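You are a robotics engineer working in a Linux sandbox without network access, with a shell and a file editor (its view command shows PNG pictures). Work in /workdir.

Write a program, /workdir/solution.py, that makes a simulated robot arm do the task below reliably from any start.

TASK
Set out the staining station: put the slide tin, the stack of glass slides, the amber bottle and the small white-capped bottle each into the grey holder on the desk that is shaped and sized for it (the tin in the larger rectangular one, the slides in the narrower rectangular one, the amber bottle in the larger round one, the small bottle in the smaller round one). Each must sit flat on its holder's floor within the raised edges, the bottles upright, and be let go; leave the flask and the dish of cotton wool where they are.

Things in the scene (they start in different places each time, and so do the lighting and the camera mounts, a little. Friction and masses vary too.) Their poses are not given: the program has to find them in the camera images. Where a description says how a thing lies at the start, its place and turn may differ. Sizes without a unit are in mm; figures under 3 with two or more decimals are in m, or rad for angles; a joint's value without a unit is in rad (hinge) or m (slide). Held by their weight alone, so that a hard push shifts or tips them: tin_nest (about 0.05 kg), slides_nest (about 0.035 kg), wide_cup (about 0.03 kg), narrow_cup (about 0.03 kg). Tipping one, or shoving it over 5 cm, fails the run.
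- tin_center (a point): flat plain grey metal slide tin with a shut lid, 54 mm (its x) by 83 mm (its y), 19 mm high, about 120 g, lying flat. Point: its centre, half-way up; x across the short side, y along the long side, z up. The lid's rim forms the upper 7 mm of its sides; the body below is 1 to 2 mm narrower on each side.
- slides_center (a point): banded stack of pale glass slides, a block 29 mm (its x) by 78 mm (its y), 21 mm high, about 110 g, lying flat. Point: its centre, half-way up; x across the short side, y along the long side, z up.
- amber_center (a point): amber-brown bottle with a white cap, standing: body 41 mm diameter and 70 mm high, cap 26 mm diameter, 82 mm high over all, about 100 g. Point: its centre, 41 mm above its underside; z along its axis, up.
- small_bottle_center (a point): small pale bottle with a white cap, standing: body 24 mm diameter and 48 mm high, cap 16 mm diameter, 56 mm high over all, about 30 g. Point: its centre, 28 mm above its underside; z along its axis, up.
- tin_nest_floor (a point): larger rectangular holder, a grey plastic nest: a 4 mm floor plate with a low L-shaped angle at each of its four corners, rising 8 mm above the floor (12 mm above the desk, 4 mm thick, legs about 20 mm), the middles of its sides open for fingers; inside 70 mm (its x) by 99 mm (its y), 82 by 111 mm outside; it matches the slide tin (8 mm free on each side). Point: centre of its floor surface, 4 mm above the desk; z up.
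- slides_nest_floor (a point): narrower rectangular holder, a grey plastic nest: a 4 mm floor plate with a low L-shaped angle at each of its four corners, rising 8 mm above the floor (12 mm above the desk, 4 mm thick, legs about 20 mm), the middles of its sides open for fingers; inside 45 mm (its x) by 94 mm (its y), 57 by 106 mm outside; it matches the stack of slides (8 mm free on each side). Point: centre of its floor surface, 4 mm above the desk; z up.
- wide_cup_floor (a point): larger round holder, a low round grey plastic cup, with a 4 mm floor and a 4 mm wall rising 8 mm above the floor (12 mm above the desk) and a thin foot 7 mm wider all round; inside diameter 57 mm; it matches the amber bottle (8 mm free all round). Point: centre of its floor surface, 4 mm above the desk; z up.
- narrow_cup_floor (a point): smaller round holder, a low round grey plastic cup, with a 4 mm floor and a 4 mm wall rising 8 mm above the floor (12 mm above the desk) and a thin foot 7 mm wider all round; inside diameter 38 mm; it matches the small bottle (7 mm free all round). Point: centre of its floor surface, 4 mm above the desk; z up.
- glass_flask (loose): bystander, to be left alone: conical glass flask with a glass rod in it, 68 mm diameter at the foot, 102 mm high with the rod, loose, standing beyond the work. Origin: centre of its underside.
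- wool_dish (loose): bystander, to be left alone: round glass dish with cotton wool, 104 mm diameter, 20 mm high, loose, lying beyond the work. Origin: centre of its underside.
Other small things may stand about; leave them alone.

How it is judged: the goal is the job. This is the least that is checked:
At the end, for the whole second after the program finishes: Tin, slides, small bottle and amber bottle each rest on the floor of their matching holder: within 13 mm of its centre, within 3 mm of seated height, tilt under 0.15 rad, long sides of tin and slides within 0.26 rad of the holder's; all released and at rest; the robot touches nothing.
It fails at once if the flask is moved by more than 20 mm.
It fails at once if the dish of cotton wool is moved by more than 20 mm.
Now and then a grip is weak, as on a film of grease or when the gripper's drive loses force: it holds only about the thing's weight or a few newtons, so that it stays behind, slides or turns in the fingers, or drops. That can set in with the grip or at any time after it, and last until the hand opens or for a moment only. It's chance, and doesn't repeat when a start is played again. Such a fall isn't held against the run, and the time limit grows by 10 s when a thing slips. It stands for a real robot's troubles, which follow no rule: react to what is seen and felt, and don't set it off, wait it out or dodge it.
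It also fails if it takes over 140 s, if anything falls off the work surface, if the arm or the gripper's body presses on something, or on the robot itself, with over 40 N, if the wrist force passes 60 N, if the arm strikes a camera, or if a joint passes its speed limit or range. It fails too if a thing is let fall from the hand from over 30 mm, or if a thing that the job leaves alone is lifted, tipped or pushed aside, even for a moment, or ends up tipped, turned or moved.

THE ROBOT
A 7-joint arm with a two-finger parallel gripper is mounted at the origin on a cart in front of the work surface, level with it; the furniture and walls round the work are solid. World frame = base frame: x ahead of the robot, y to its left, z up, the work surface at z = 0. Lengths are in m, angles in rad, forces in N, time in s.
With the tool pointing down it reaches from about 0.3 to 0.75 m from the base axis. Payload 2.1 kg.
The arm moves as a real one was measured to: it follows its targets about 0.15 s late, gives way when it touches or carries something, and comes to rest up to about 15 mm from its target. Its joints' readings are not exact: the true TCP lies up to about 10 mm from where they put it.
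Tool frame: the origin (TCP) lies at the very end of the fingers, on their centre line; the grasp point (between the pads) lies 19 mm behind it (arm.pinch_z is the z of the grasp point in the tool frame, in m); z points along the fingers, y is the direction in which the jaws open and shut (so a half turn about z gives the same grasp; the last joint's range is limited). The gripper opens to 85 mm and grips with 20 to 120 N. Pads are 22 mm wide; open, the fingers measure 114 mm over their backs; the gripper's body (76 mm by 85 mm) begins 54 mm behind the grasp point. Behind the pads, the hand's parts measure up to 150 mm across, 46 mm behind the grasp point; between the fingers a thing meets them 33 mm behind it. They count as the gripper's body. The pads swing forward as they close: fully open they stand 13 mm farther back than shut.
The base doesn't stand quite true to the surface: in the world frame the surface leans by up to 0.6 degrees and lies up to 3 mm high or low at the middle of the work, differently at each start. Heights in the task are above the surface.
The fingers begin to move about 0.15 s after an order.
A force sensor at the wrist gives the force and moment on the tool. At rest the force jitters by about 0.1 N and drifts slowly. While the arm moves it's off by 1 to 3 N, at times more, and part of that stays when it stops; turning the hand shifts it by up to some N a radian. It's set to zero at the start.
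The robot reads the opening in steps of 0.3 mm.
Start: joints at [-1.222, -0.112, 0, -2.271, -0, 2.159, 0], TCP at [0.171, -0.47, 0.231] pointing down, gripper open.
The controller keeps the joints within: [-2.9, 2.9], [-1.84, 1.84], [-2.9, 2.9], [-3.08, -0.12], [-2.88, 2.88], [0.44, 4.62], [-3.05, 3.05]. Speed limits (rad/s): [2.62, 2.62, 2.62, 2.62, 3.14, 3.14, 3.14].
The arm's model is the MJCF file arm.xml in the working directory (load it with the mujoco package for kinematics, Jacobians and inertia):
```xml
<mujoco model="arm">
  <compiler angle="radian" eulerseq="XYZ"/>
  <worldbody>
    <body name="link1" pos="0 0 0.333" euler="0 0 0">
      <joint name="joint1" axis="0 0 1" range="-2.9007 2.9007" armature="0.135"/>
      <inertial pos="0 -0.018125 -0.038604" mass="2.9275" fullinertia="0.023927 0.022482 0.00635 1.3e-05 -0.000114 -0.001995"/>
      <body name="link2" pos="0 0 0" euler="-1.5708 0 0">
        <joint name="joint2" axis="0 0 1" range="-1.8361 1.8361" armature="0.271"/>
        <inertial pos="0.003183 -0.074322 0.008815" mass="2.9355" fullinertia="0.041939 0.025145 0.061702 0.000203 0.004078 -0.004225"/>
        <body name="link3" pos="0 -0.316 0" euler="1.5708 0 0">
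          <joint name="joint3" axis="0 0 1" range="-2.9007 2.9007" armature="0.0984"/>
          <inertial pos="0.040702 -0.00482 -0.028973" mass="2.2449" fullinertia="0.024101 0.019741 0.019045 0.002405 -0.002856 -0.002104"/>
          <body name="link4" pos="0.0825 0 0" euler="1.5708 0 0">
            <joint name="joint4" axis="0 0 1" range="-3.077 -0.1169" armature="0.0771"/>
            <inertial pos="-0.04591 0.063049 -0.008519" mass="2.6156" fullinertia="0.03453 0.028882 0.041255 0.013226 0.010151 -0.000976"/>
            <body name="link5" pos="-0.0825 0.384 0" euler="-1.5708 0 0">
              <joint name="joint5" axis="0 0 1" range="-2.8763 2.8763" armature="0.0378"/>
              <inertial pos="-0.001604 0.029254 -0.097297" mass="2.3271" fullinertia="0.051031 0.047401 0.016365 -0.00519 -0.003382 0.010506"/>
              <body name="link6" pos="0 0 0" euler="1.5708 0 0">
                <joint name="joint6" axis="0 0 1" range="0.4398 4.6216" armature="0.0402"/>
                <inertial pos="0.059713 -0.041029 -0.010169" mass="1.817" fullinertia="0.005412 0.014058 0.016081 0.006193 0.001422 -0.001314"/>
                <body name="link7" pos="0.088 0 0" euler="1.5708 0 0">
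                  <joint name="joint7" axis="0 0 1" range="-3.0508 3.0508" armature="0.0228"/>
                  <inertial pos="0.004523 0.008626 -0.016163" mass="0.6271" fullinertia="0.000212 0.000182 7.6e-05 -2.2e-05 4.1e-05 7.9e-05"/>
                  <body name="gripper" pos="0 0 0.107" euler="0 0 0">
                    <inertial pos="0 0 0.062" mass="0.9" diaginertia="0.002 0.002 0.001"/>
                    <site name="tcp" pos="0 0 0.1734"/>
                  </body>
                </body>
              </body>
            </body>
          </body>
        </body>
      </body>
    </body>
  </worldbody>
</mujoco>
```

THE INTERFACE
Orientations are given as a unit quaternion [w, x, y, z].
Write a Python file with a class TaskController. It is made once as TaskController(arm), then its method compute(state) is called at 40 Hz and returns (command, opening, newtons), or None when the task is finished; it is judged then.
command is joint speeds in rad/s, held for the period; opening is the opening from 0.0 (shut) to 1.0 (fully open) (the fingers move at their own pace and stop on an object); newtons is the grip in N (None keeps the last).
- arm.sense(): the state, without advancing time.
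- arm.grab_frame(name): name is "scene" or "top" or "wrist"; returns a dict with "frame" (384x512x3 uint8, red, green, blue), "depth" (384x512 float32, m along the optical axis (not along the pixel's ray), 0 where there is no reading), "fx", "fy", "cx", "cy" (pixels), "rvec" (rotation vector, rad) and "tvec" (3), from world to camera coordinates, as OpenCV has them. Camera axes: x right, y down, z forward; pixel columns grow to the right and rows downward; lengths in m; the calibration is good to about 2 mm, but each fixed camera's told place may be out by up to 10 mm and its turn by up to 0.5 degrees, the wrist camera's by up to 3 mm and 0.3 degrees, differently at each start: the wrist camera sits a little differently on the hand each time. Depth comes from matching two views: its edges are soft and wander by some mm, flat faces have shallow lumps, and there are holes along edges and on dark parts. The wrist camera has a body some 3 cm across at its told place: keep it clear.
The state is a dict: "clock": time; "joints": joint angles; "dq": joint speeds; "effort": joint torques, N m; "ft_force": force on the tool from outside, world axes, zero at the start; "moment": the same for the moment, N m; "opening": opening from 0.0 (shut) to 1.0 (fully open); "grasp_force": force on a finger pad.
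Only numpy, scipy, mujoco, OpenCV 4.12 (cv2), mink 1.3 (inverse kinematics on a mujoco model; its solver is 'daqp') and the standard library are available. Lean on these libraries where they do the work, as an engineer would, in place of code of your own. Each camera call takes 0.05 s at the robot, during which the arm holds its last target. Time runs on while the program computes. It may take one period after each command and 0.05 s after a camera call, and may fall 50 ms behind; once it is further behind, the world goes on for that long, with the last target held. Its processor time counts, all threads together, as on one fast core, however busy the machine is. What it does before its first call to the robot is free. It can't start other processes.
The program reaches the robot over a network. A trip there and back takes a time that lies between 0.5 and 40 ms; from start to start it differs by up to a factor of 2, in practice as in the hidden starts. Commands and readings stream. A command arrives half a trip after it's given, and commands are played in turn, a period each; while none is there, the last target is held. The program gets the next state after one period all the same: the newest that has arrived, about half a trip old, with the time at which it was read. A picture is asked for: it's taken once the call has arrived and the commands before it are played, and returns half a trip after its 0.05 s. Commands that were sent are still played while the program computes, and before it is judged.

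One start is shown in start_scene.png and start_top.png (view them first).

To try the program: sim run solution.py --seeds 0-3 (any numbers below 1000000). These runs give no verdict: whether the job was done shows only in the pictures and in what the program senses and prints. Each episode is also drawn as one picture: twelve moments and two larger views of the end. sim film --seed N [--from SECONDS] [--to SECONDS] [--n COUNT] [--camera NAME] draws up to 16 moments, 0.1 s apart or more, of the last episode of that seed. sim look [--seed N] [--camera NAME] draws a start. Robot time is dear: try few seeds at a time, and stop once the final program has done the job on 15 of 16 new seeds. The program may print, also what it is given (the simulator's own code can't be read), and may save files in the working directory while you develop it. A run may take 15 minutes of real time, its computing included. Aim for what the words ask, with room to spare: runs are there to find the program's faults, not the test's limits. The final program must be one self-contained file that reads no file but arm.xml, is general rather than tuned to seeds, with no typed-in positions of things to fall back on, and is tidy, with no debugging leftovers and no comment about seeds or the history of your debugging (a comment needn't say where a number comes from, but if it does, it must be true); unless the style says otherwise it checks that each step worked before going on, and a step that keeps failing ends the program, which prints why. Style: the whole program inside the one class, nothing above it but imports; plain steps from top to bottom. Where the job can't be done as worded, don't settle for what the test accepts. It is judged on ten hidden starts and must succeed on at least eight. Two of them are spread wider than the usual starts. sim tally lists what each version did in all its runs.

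View /workdir/start_scene.png

View /workdir/start_top.png

```bash
cd /workdir; ls -la; sim --help; nproc; python -c "import matplotlib; print(matplotlib.__version__)"; which python python3
```

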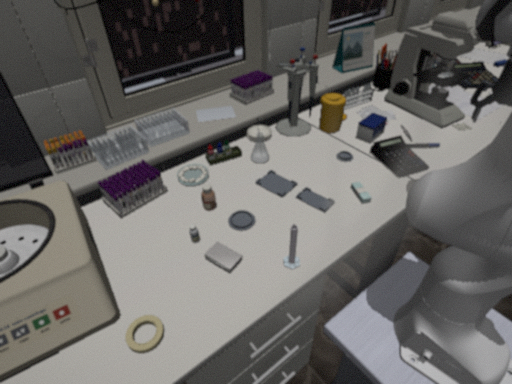

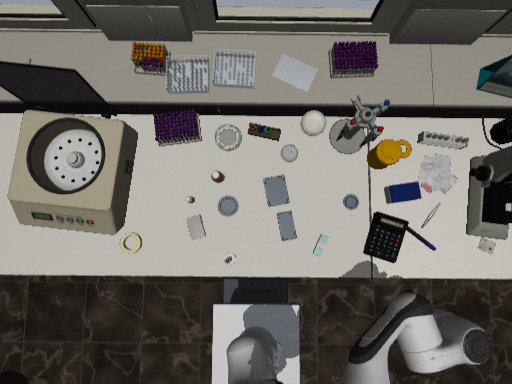

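```text
total 632
drwxr-xr-x  3 agent agent   4096 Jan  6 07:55 .
drwxr-xr-x 23 root  root    4096 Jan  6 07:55 ..
-rw-r--r--  1 agent agent   2521 Jan  1  1970 arm.xml
drwxr-xr-x  2 agent agent   4096 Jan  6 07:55 pics
-rw-r--r--  1 agent agent 340288 Jan  1  1970 start_scene.png
-rw-r--r--  1 agent agent 285592 Jan  1  1970 start_top.png
usage: sim [-h] {run,look,film,tally} ...

positional arguments:
  {run,look,film,tally}

options:
  -h, --help            show this help message and exit
4
/bin/python
/bin/python3
Traceback (most recent call last):
  File "<string>", line 1, in <module>
    import matplotlib; print(matplotlib.__version__)
    ^^^^^^^^^^^^^^^^^
ModuleNotFoundError: No module named 'matplotlib'
```

```bash
cd /workdir; for c in run look film tally; do sim $c --help; done; ls pics; sim look --seed 1; sim look --seed 2 --camera top; sim look --seed 2 --camera wrist; ls pics
```

```text
usage: sim run [-h] [--seeds SEEDS] [--film] program

positional arguments:
  program

options:
  -h, --help     show this help message and exit
  --seeds SEEDS
  --film
usage: sim look [-h] [--seed SEED] [--camera CAMERA]

options:
  -h, --help       show this help message and exit
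  --seed SEED
  --camera CAMERA
usage: sim film [-h] [--seed SEED] [--from START] [--to STOP] [--n N]
                [--camera CAMERA]

options:
  -h, --help       show this help message and exit
  --seed SEED
  --from START
  --to STOP
  --n N
  --camera CAMERA
usage: sim tally [-h] [program]

positional arguments:
  program

options:
  -h, --help  show this help message and exit
picture: /workdir/pics/look_1.png
picture: /workdir/pics/look_2.png
picture: /workdir/pics/look_3.png
look_1.png
look_2.png
look_3.png
```

View /workdir/pics/look_1.png

View /workdir/pics/look_2.png

View /workdir/pics/look_3.png

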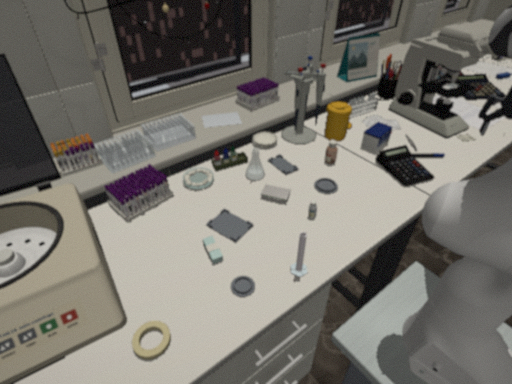

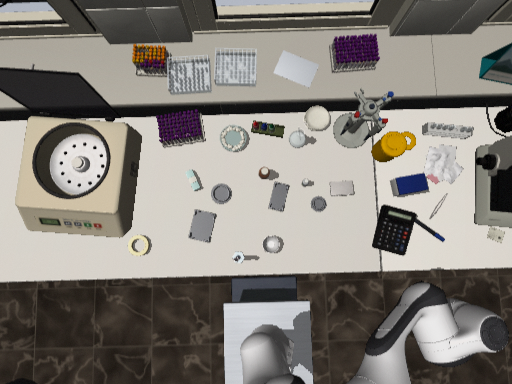

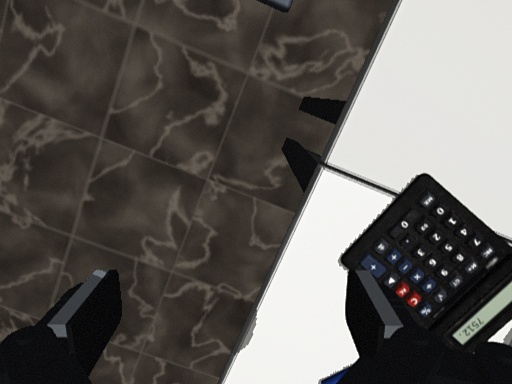

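```bash
cd /workdir; mkdir -p dev data; cat > dev/cap0.py <<'E'
import numpy as np, pickle, time, glob
class TaskController:
    def __init__(s, arm):
        s.arm=arm
    def compute(s, st):
        d={n:s.arm.grab_frame(n) for n in ("scene","top","wrist")}
        d['st']=st
        print(st, [a for a in dir(s.arm) if a[0]!='_'], s.arm.pinch_z)
        k=len(glob.glob('data/s0_*'))
        pickle.dump(d,open(f'data/s0_{time.time_ns()}.pkl','wb'))
        return None
E
sim run dev/cap0.py --seeds 0-3; ls data
```

```text
seed 0: ran (1.46 s)
  peaks (forces smoothed over 0.04 s; joint_speed as a share of its limit): {'wrist_N': 0.06, 'joint_speed': 0.0}
  printed:
    {'clock': 0.0, 'joints': array([-1.22201090e+00, -1.07676144e-01,  2.06266029e-05, -2.27005061e+00,
           -7.11533163e-07,  2.15934009e+00,  2.02654778e-05]), 'dq': array([-0.0012284 , -0.0002241 , -0.00101153,  0.00016996,  0.00047276,
            0.00191836,  0.0010781 ]), 'effort': array([ -0.04833091, -27.32979928,  -0.17858496,  23.34747718,
             0.66737228,   2.49918972,  -0.10204422]), 'ft_force': array([0., 0., 0.]), 'moment': array([-0.00135708, -0.00087781, -0.00204127]), 'grasp_force': 0.0, 'opening': 0.9982435597189694} ['MotionError', 'grab_frame', 'pinch_z', 'sense'] -0.0187
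seed 1: ran (1.46 s)
  peaks (forces smoothed over 0.04 s; joint_speed as a share of its limit): {'wrist_N': 0.06, 'joint_speed': 0.0}
  printed:
    {'clock': 0.0, 'joints': array([-1.22199767e+00, -1.07670216e-01, -2.14621100e-05, -2.27006532e+00,
            2.99309086e-06,  2.15937288e+00, -5.59768610e-06]), 'dq': array([-0.00095222, -0.00025759,  0.0010266 ,  0.00103192,  0.00040988,
            0.0015397 ,  0.00153842]), 'effort': array([  0.21887748, -27.40119018,   0.11752382,  23.32572452,
             0.67308258,   2.494018  ,  -0.10260079]), 'ft_force': array([0., 0., 0.]), 'moment': array([ 0.00201434, -0.00460872,  0.00136354]), 'grasp_force': 0.0, 'opening': 0.9982435597189694} ['MotionError', 'grab_frame', 'pinch_z', 'sense'] -0.0187
seed 2: ran (1.46 s)
  peaks (forces smoothed over 0.04 s; joint_speed as a share of its limit): {'wrist_N': 0.05, 'joint_speed': 0.0}
  printed:
    {'clock': 0.0, 'joints': array([-1.22198017e+00, -1.07662641e-01,  1.08088120e-05, -2.27005160e+00,
           -1.11829381e-05,  2.15938551e+00,  3.16942802e-06]), 'dq': array([ 0.0006888 ,  0.0007268 ,  0.00074044, -0.00020617,  0.00046866,
            0.00042704,  0.00036822]), 'effort': array([ -0.1100592 , -27.31315391,  -0.25048689,  23.35277959,
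             0.66798624,   2.50087355,  -0.10638511]), 'ft_force': array([0., 0., 0.]), 'moment': array([ 0.00050731,  0.00264664, -0.00144146]), 'grasp_force': 0.0, 'opening': 0.9982435597189694} ['MotionError', 'grab_frame', 'pinch_z', 'sense'] -0.0187
seed 3: ran (1.46 s)
  peaks (forces smoothed over 0.04 s; joint_speed as a share of its limit): {'wrist_N': 0.05, 'joint_speed': 0.0}
  printed:
    {'clock': 0.0, 'joints': array([-1.22199280e+00, -1.07676317e-01, -2.22397746e-06, -2.27005351e+00,
            2.08545183e-05,  2.15936541e+00,  7.44715169e-06]), 'dq': array([ 8.31551104e-05,  1.06564516e-04, -2.30161945e-04, -7.58407008e-04,
           -8.42562550e-05, -5.35755394e-04, -4.48139400e-04]), 'effort': array([ -0.26827565, -27.47921289,  -0.42544917,  23.28747841,
             0.66273927,   2.48935879,  -0.10070077]), 'ft_force': array([0., 0., 0.]), 'moment': array([-0.00134063, -0.00186372, -0.00284995]), 'grasp_force': 0.0, 'opening': 0.9982435597189694} ['MotionError', 'grab_frame', 'pinch_z', 'sense'] -0.0187
4 run
s0_1799222323434417522.pkl
s0_1799222323812687205.pkl
s0_1799222324453399290.pkl
s0_1799222324797240832.pkl
```

```bash
cd /workdir; cat > dev/a.py <<'E'
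import numpy as np, pickle, glob, cv2, mujoco
np.set_printoptions(precision=4,suppress=True)
m=mujoco.MjModel.from_xml_path('arm.xml');D=mujoco.MjData(m)
def cloud(f):
    v,u=np.mgrid[:384,:512];z=f['depth']
    P=np.dstack([(u-f['cx'])/f['fx']*z,(v-f['cy'])/f['fy']*z,z])
    R=cv2.Rodrigues(np.array(f['rvec']))[0]
    return (P-np.ravel(f['tvec']))@R
for k,fn in enumerate(sorted(glob.glob('data/s0_*'))):
    d=pickle.load(open(fn,'rb'))
    D.qpos[:]=d['st']['joints'];mujoco.mj_forward(m,D)
    Rt=D.site_xmat[0].reshape(3,3);pt=D.site_xpos[0]
    ims=[]
    for n in ('scene','top','wrist'):
        f=d[n];R=cv2.Rodrigues(np.array(f['rvec']))[0];c=-R.T@np.ravel(f['tvec'])
        print(n,f['fx'],f['fy'],f['cx'],f['cy'],c,R[2],f.keys())
        if n=='wrist': print(Rt, Rt.T@(c-pt),'\n',Rt.T@R.T)
        W=cloud(f)
        h=cv2.applyColorMap(np.clip((W[...,2]+.02)/.12*255,0,255).astype('uint8'),cv2.COLORMAP_TURBO);h[f['depth']==0]=0
        ims.append(np.vstack([f['frame'][...,::-1],h]))
    cv2.imwrite(f'pics/a{k}.png',np.hstack(ims))
E
python dev/a.py
```

View /workdir/pics/a0.png

```text
scene 336.59545255002377 336.59545255002377 254.7191513236741 191.1800491420161 [-0.0234  0.5049  0.6949] [ 0.603  -0.4662 -0.6473] dict_keys(['frame', 'depth', 'fx', 'fy', 'cx', 'cy', 'rvec', 'tvec'])
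top 365.7114287813007 365.7114287813007 256.53949696296127 192.85314250953732 [0.4131 0.0316 1.3564] [ 0.0913 -0.0045 -0.9958] dict_keys(['frame', 'depth', 'fx', 'fy', 'cx', 'cy', 'rvec', 'tvec'])
wrist 384.14452964769276 384.14452964769276 254.52185490447366 200.06814050729696 [ 0.1554 -0.3995  0.3731] [ 0.0955 -0.2629 -0.9601] dict_keys(['frame', 'depth', 'fx', 'fy', 'cx', 'cy', 'rvec', 'tvec'])
[[ 0.3418 -0.9398 -0.001 ]
 [-0.9398 -0.3418  0.0028]
 [-0.003  -0.     -1.    ]] [-0.0718 -0.0095 -0.1432] 
 [[ 0.0002  0.9592  0.2826]
 [-1.      0.0002  0.0002]
 [ 0.0001 -0.2826  0.9592]]
scene 336.59545255002377 336.59545255002377 254.7191513236741 191.1800491420161 [-0.0542  0.4831  0.6978] [ 0.5976 -0.469  -0.6503] dict_keys(['frame', 'depth', 'fx', 'fy', 'cx', 'cy', 'rvec', 'tvec'])
top 365.7114287813007 365.7114287813007 256.53949696296127 192.85314250953732 [0.3892 0.0118 1.3877] [ 0.1238  0.0106 -0.9923] dict_keys(['frame', 'depth', 'fx', 'fy', 'cx', 'cy', 'rvec', 'tvec'])
wrist 384.14452964769276 384.14452964769276 254.52185490447366 200.06814050729696 [ 0.1554 -0.3995  0.3731] [ 0.0955 -0.2629 -0.9601] dict_keys(['frame', 'depth', 'fx', 'fy', 'cx', 'cy', 'rvec', 'tvec'])
[[ 0.3418 -0.9398 -0.001 ]
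 [-0.9398 -0.3418  0.0028]
 [-0.003   0.     -1.    ]] [-0.0718 -0.0095 -0.1432] 
 [[ 0.0003  0.9592  0.2826]
 [-1.      0.0002  0.0002]
 [ 0.0001 -0.2826  0.9592]]
scene 336.59545255002377 336.59545255002377 254.7191513236741 191.1800491420161 [-0.049   0.4985  0.6939] [ 0.61   -0.4683 -0.6392] dict_keys(['frame', 'depth', 'fx', 'fy', 'cx', 'cy', 'rvec', 'tvec'])
top 365.7114287813007 365.7114287813007 256.53949696296127 192.85314250953732 [0.3927 0.0173 1.3787] [ 0.1167  0.0032 -0.9932] dict_keys(['frame', 'depth', 'fx', 'fy', 'cx', 'cy', 'rvec', 'tvec'])
wrist 384.14452964769276 384.14452964769276 254.52185490447366 200.06814050729696 [ 0.1554 -0.3995  0.3731] [ 0.0955 -0.2629 -0.9601] dict_keys(['frame', 'depth', 'fx', 'fy', 'cx', 'cy', 'rvec', 'tvec'])
[[ 0.3418 -0.9398 -0.001 ]
 [-0.9398 -0.3418  0.0028]
 [-0.003  -0.     -1.    ]] [-0.0718 -0.0095 -0.1432] 
 [[ 0.0002  0.9592  0.2826]
 [-1.      0.0002  0.0002]
 [ 0.0001 -0.2826  0.9592]]
scene 336.59545255002377 336.59545255002377 254.7191513236741 191.1800491420161 [-0.0469  0.4811  0.697 ] [ 0.5875 -0.483  -0.6493] dict_keys(['frame', 'depth', 'fx', 'fy', 'cx', 'cy', 'rvec', 'tvec'])
top 365.7114287813007 365.7114287813007 256.53949696296127 192.85314250953732 [0.4073 0.0324 1.3657] [ 0.1234  0.0039 -0.9923] dict_keys(['frame', 'depth', 'fx', 'fy', 'cx', 'cy', 'rvec', 'tvec'])
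wrist 384.14452964769276 384.14452964769276 254.52185490447366 200.06814050729696 [ 0.1554 -0.3995  0.3731] [ 0.0955 -0.2629 -0.9601] dict_keys(['frame', 'depth', 'fx', 'fy', 'cx', 'cy', 'rvec', 'tvec'])
[[ 0.3418 -0.9398 -0.001 ]
 [-0.9398 -0.3418  0.0029]
 [-0.003  -0.     -1.    ]] [-0.0718 -0.0095 -0.1432] 
 [[ 0.0002  0.9592  0.2826]
 [-1.      0.0002  0.0002]
 [ 0.0001 -0.2826  0.9592]]
```

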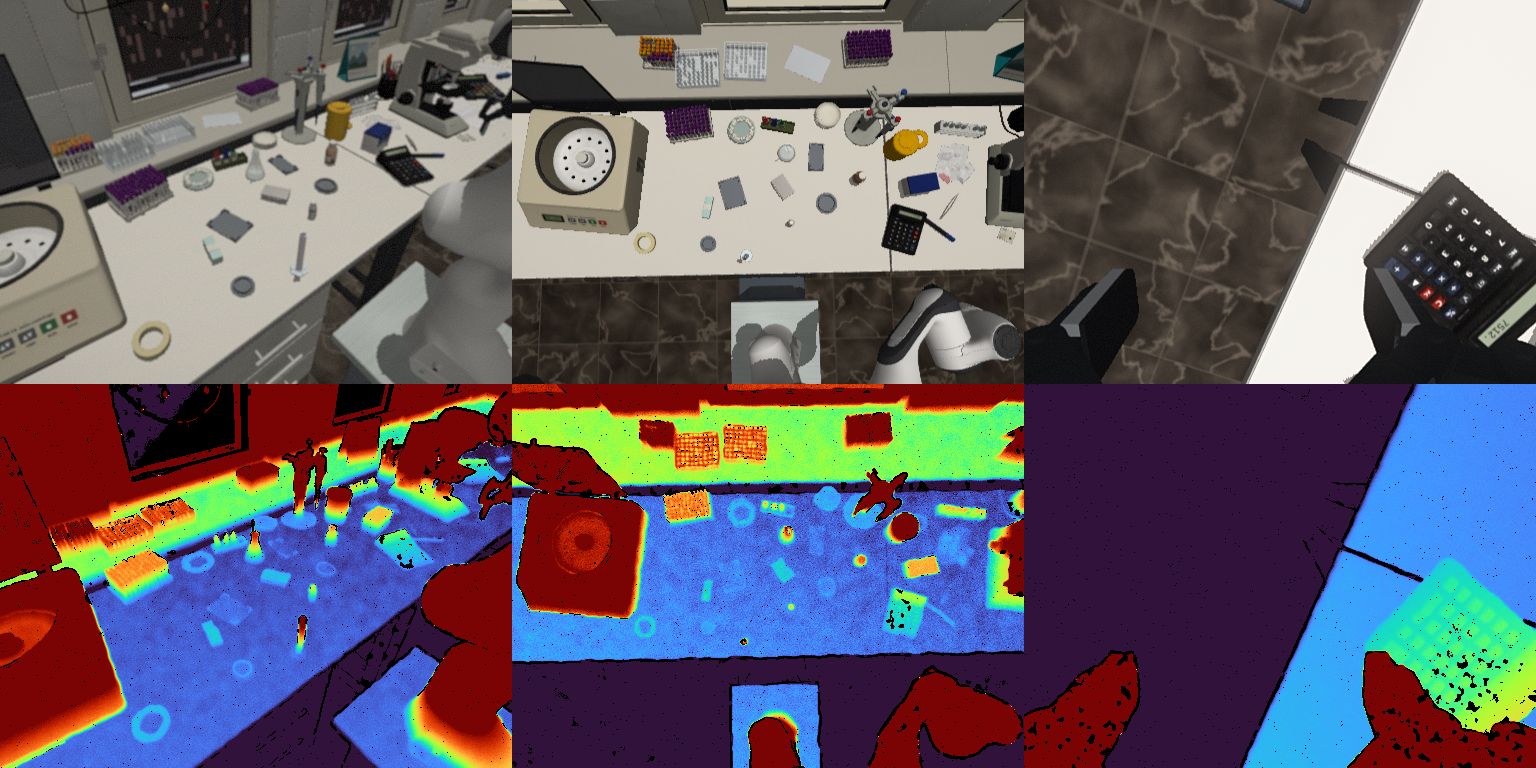

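```bash
cd /workdir; cat > dev/cap1.py <<'E'
import numpy as np, pickle, time, mujoco
from scipy.spatial.transform import Rotation as Ro
class TaskController:
    def __init__(s, arm):
        s.arm=arm; s.m=mujoco.MjModel.from_xml_path('arm.xml'); s.d=mujoco.MjData(s.m); s.g=s.run(); s.log=[]; s.fr=[]; s.op=1.
    def fk(s,q):
        s.d.qpos[:]=q; mujoco.mj_kinematics(s.m,s.d); mujoco.mj_comPos(s.m,s.d)
        return s.d.site_xpos[0].copy(), s.d.site_xmat[0].reshape(3,3).copy()
    def ik(s,p,yaw,q):
        c,n=np.cos(yaw),np.sin(yaw); R=np.array([[c,n,0],[n,-c,0],[0,0,-1]]); q=q.copy(); J=np.zeros((6,7))
        for i in range(30):
            pp,RR=s.fk(q); e=np.r_[p-pp,Ro.from_matrix(R@RR.T).as_rotvec()]
            mujoco.mj_jacSite(s.m,s.d,J[:3],J[3:],0); k=[0,1,3,4,5,6]
            q[k]+=np.clip(np.linalg.solve(J[:,k].T@J[:,k]+1e-5*np.eye(6),J[:,k].T@e),-.3,.3)
        return q
    def step(s,q):
        v=(q-s.q)*40; s.q=q.copy(); s.log.append((s.st,q.copy())); yield v,s.op,40
    def go(s,p,yaw,T,w=.8):
        q0=s.q.copy(); q1=s.ik(np.array(p),yaw,q0); n=int(T*40)
        for i in range(1,n+1):
            u=i/n; yield from s.step(q0+(q1-q0)*(10*u**3-15*u**4+6*u**5))
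        for i in range(int(w*40)): yield from s.step(q1)
        print(p, ((s.fk(s.st['joints'])[0]-p)*1e3).round(1), (s.st['joints']-q1).round(4), s.st['ft_force'].round(1))
    def shot(s,n='wrist'):
        f=s.arm.grab_frame(n); f['st']=s.st; f['name']=n; s.fr.append(f)
    def run(s):
        s.q=s.st['joints'].copy(); s.shot('top'); s.shot('scene')
        yield from s.go([.2,-.42,.33],-1.1,.8,0)
        for y in (-.2,0,.2):
            yield from s.go([.42,y,.30],0,1.5); s.shot()
        for y in (.2,0,-.2):
            yield from s.go([.52,y,.2],0,1.2); s.shot()
        for y in (-.2,0,.2):
            yield from s.go([.38,y,.2],0,1.2); s.shot()
        for o in (.7,.5,.3,0):
            s.op=o
            for i in range(30): yield from s.step(s.q)
            s.shot()
        pickle.dump((s.fr,s.log),open(f'data/s1_{time.time_ns()}.pkl','wb'))
    def compute(s, st):
        s.st=st
        return next(s.g,None)
E
sim run dev/cap1.py --seeds 0-3; ls data
```

```text
seed 0: ran (24.81 s)
  peaks (forces smoothed over 0.04 s; joint_speed as a share of its limit): {'wrist_N': 2.03, 'joint_speed': 0.32}
  printed:
    [0.2, -0.42, 0.33] [ 2.8 -8.3 -1.3] [-0.006   0.006   0.004  -0.0034  0.      0.0352  0.0251] [-0.5  0.5  0. ]
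    [0.42, -0.2, 0.3] [-2.8  0.3  1.4] [-0.0135  0.0048  0.0121  0.012   0.     -0.0241  0.0144] [-4.  -1.8 -0.4]
    [0.42, 0, 0.3] [ 1.4 -2.  -0.3] [-0.0145  0.0155  0.0109  0.0156 -0.     -0.0129 -0.026 ] [-4.4 -2.1 -0.2]
    [0.42, 0.2, 0.3] [-3.8 -3.1 -1. ] [-0.0126 -0.0108  0.0106 -0.0122 -0.     -0.0026 -0.0252] [-4.2 -1.6 -0.2]
    [0.52, 0.2, 0.2] [-2.7  0.3 -1.4] [ 0.0064 -0.0013 -0.0042 -0.0043  0.     -0.0024  0.0169] [-4.6 -2.1 -0.4]
    [0.52, 0, 0.2] [ 0.8  0.4 -1.3] [ 0.0144  0.0178 -0.0137  0.023   0.     -0.0253  0.014 ] [-4.3 -1.8 -0.3]
    [0.52, -0.2, 0.2] [-1.9  0.8 -0.6] [ 0.013  -0.0092 -0.0126 -0.0151  0.      0.012   0.0133] [-4.4 -1.6 -0.1]
    [0.38, -0.2, 0.2] [-0.5  1.5 -0.2] [ 0.0137  0.0117 -0.0126  0.0157  0.     -0.0242  0.0165] [-4.2 -1.8 -0.2]
    [0.38, 0, 0.2] [ 1.3 -2.2 -1. ] [-0.0135  0.015   0.01    0.0125 -0.     -0.0085 -0.024 ] [-4.5 -2.  -0.6]
    [0.38, 0.2, 0.2] [-3.2 -3.  -0.8] [-0.0106 -0.0078  0.009  -0.0084 -0.     -0.005  -0.0233] [-4.3 -1.5  0.4]
seed 1: ran (24.79 s)
  peaks (forces smoothed over 0.04 s; joint_speed as a share of its limit): {'wrist_N': 2.06, 'joint_speed': 0.32}
  printed:
    [0.2, -0.42, 0.33] [ 2.8 -8.3 -1.3] [-0.0061  0.006   0.0041 -0.0034  0.      0.0352  0.0251] [0.3 2.8 0.6]
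    [0.42, -0.2, 0.3] [-2.8  0.3  1.4] [-0.0135  0.0048  0.0122  0.012   0.     -0.0242  0.0145] [ 1.   3.3 -0.5]
    [0.42, 0, 0.3] [ 1.4 -2.  -0.3] [-0.0145  0.0154  0.0109  0.0156  0.     -0.0129 -0.026 ] [1.3 3.  0.3]
    [0.42, 0.2, 0.3] [-3.8 -3.1 -1. ] [-0.0126 -0.0108  0.0106 -0.0121  0.     -0.0026 -0.0252] [0.9 2.8 0.1]
    [0.52, 0.2, 0.2] [-2.7  0.3 -1.4] [ 0.0064 -0.0013 -0.0042 -0.0043  0.     -0.0024  0.0169] [ 0.8  3.  -0.1]
    [0.52, 0, 0.2] [ 0.8  0.4 -1.3] [ 0.0144  0.0178 -0.0136  0.023   0.     -0.0253  0.014 ] [ 1.4  2.7 -0. ]
    [0.52, -0.2, 0.2] [-1.9  0.9 -0.6] [ 0.013  -0.0092 -0.0126 -0.0151  0.      0.012   0.0134] [1.1 3.1 0.2]
    [0.38, -0.2, 0.2] [-0.5  1.5 -0.2] [ 0.0137  0.0117 -0.0126  0.0158  0.     -0.0243  0.0166] [ 1.   2.9 -0.3]
    [0.38, 0, 0.2] [ 1.3 -2.3 -1. ] [-0.0136  0.015   0.01    0.0125  0.     -0.0085 -0.024 ] [ 1.   3.3 -0.2]
    [0.38, 0.2, 0.2] [-3.2 -3.  -0.8] [-0.0106 -0.0078  0.009  -0.0084  0.     -0.005  -0.0233] [0.8 3.  0.1]
seed 2: ran (24.79 s)
  peaks (forces smoothed over 0.04 s; joint_speed as a share of its limit): {'wrist_N': 2.01, 'joint_speed': 0.32}
  printed:
    [0.2, -0.42, 0.33] [ 2.8 -8.3 -1.3] [-0.0061  0.006   0.004  -0.0035 -0.      0.0352  0.0251] [1.8 0.  1.3]
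    [0.42, -0.2, 0.3] [-2.8  0.3  1.3] [-0.0136  0.0048  0.0122  0.012   0.     -0.0242  0.0144] [ 0.   0.6 -0.2]
    [0.42, 0, 0.3] [ 1.4 -2.  -0.3] [-0.0145  0.0154  0.0109  0.0156  0.     -0.0129 -0.026 ] [0.1 1.1 0.1]
    [0.42, 0.2, 0.3] [-3.8 -3.1 -1. ] [-0.0126 -0.0108  0.0106 -0.0122  0.     -0.0026 -0.0252] [-0.5  1.3 -0. ]
    [0.52, 0.2, 0.2] [-2.7  0.2 -1.4] [ 0.0064 -0.0013 -0.0042 -0.0043  0.     -0.0025  0.0169] [-0.5  0.6  0.2]
    [0.52, 0, 0.2] [ 0.8  0.4 -1.3] [ 0.0144  0.0178 -0.0136  0.023   0.     -0.0253  0.014 ] [-0.   0.7 -0.1]
    [0.52, -0.2, 0.2] [-1.9  0.8 -0.6] [ 0.0129 -0.0092 -0.0126 -0.0151 -0.      0.012   0.0134] [ 0.   0.9 -0.1]
    [0.38, -0.2, 0.2] [-0.5  1.5 -0.2] [ 0.0137  0.0117 -0.0126  0.0158  0.     -0.0243  0.0165] [-0.   1.2  0.3]
    [0.38, 0, 0.2] [ 1.3 -2.3 -1. ] [-0.0136  0.015   0.01    0.0125  0.     -0.0085 -0.024 ] [ 0.   0.7 -0.1]
    [0.38, 0.2, 0.2] [-3.2 -3.  -0.8] [-0.0106 -0.0078  0.009  -0.0084  0.     -0.005  -0.0233] [-0.1  1.1 -0.3]
seed 3: ran (24.81 s)
  peaks (forces smoothed over 0.04 s; joint_speed as a share of its limit): {'wrist_N': 2.0, 'joint_speed': 0.32}
  printed:
    [0.2, -0.42, 0.33] [ 2.8 -8.3 -1.3] [-0.006   0.006   0.004  -0.0034  0.      0.0352  0.0251] [0.6 2.7 0.4]
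    [0.42, -0.2, 0.3] [-2.8  0.3  1.4] [-0.0136  0.0047  0.0122  0.012  -0.     -0.0241  0.0144] [-1.1 -0.3 -0.8]
    [0.42, 0, 0.3] [ 1.4 -2.  -0.3] [-0.0145  0.0155  0.0109  0.0156  0.     -0.0129 -0.026 ] [-0.9  0.2 -0.6]
    [0.42, 0.2, 0.3] [-3.8 -3.1 -1. ] [-0.0126 -0.0109  0.0106 -0.0122  0.     -0.0026 -0.0252] [-1.1 -0.4 -0.6]
    [0.52, 0.2, 0.2] [-2.7  0.3 -1.4] [ 0.0064 -0.0013 -0.0042 -0.0043  0.     -0.0025  0.0169] [-1.  -0.3 -0.7]
    [0.52, 0, 0.2] [ 0.8  0.4 -1.3] [ 0.0144  0.0179 -0.0136  0.023  -0.     -0.0253  0.014 ] [-1.4  0.  -0.8]
    [0.52, -0.2, 0.2] [-1.9  0.8 -0.6] [ 0.013  -0.0092 -0.0126 -0.0151  0.      0.012   0.0134] [-1.1  0.3 -0.5]
    [0.38, -0.2, 0.2] [-0.5  1.5 -0.2] [ 0.0137  0.0117 -0.0126  0.0158  0.     -0.0242  0.0165] [-0.3 -0.3 -0.4]
    [0.38, 0, 0.2] [ 1.3 -2.3 -1. ] [-0.0136  0.015   0.01    0.0125  0.     -0.0085 -0.024 ] [-0.7 -0.1 -0.4]
    [0.38, 0.2, 0.2] [-3.2 -3.  -0.8] [-0.0106 -0.0079  0.009  -0.0084  0.     -0.005  -0.0233] [-0.9  0.2 -0.4]
seed 0 drawn, picture: /workdir/pics/film_8_0.png
seed 1 drawn, picture: /workdir/pics/film_8_1.png
seed 2 drawn, picture: /workdir/pics/film_8_2.png
seed 3 drawn, picture: /workdir/pics/film_8_3.png
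4 run
s0_1799222323434417522.pkl
s0_1799222323812687205.pkl
s0_1799222324453399290.pkl
s0_1799222324797240832.pkl
s1_1799222385262876543.pkl
s1_1799222385584524312.pkl
s1_1799222385905786781.pkl
s1_1799222386456640202.pkl
```

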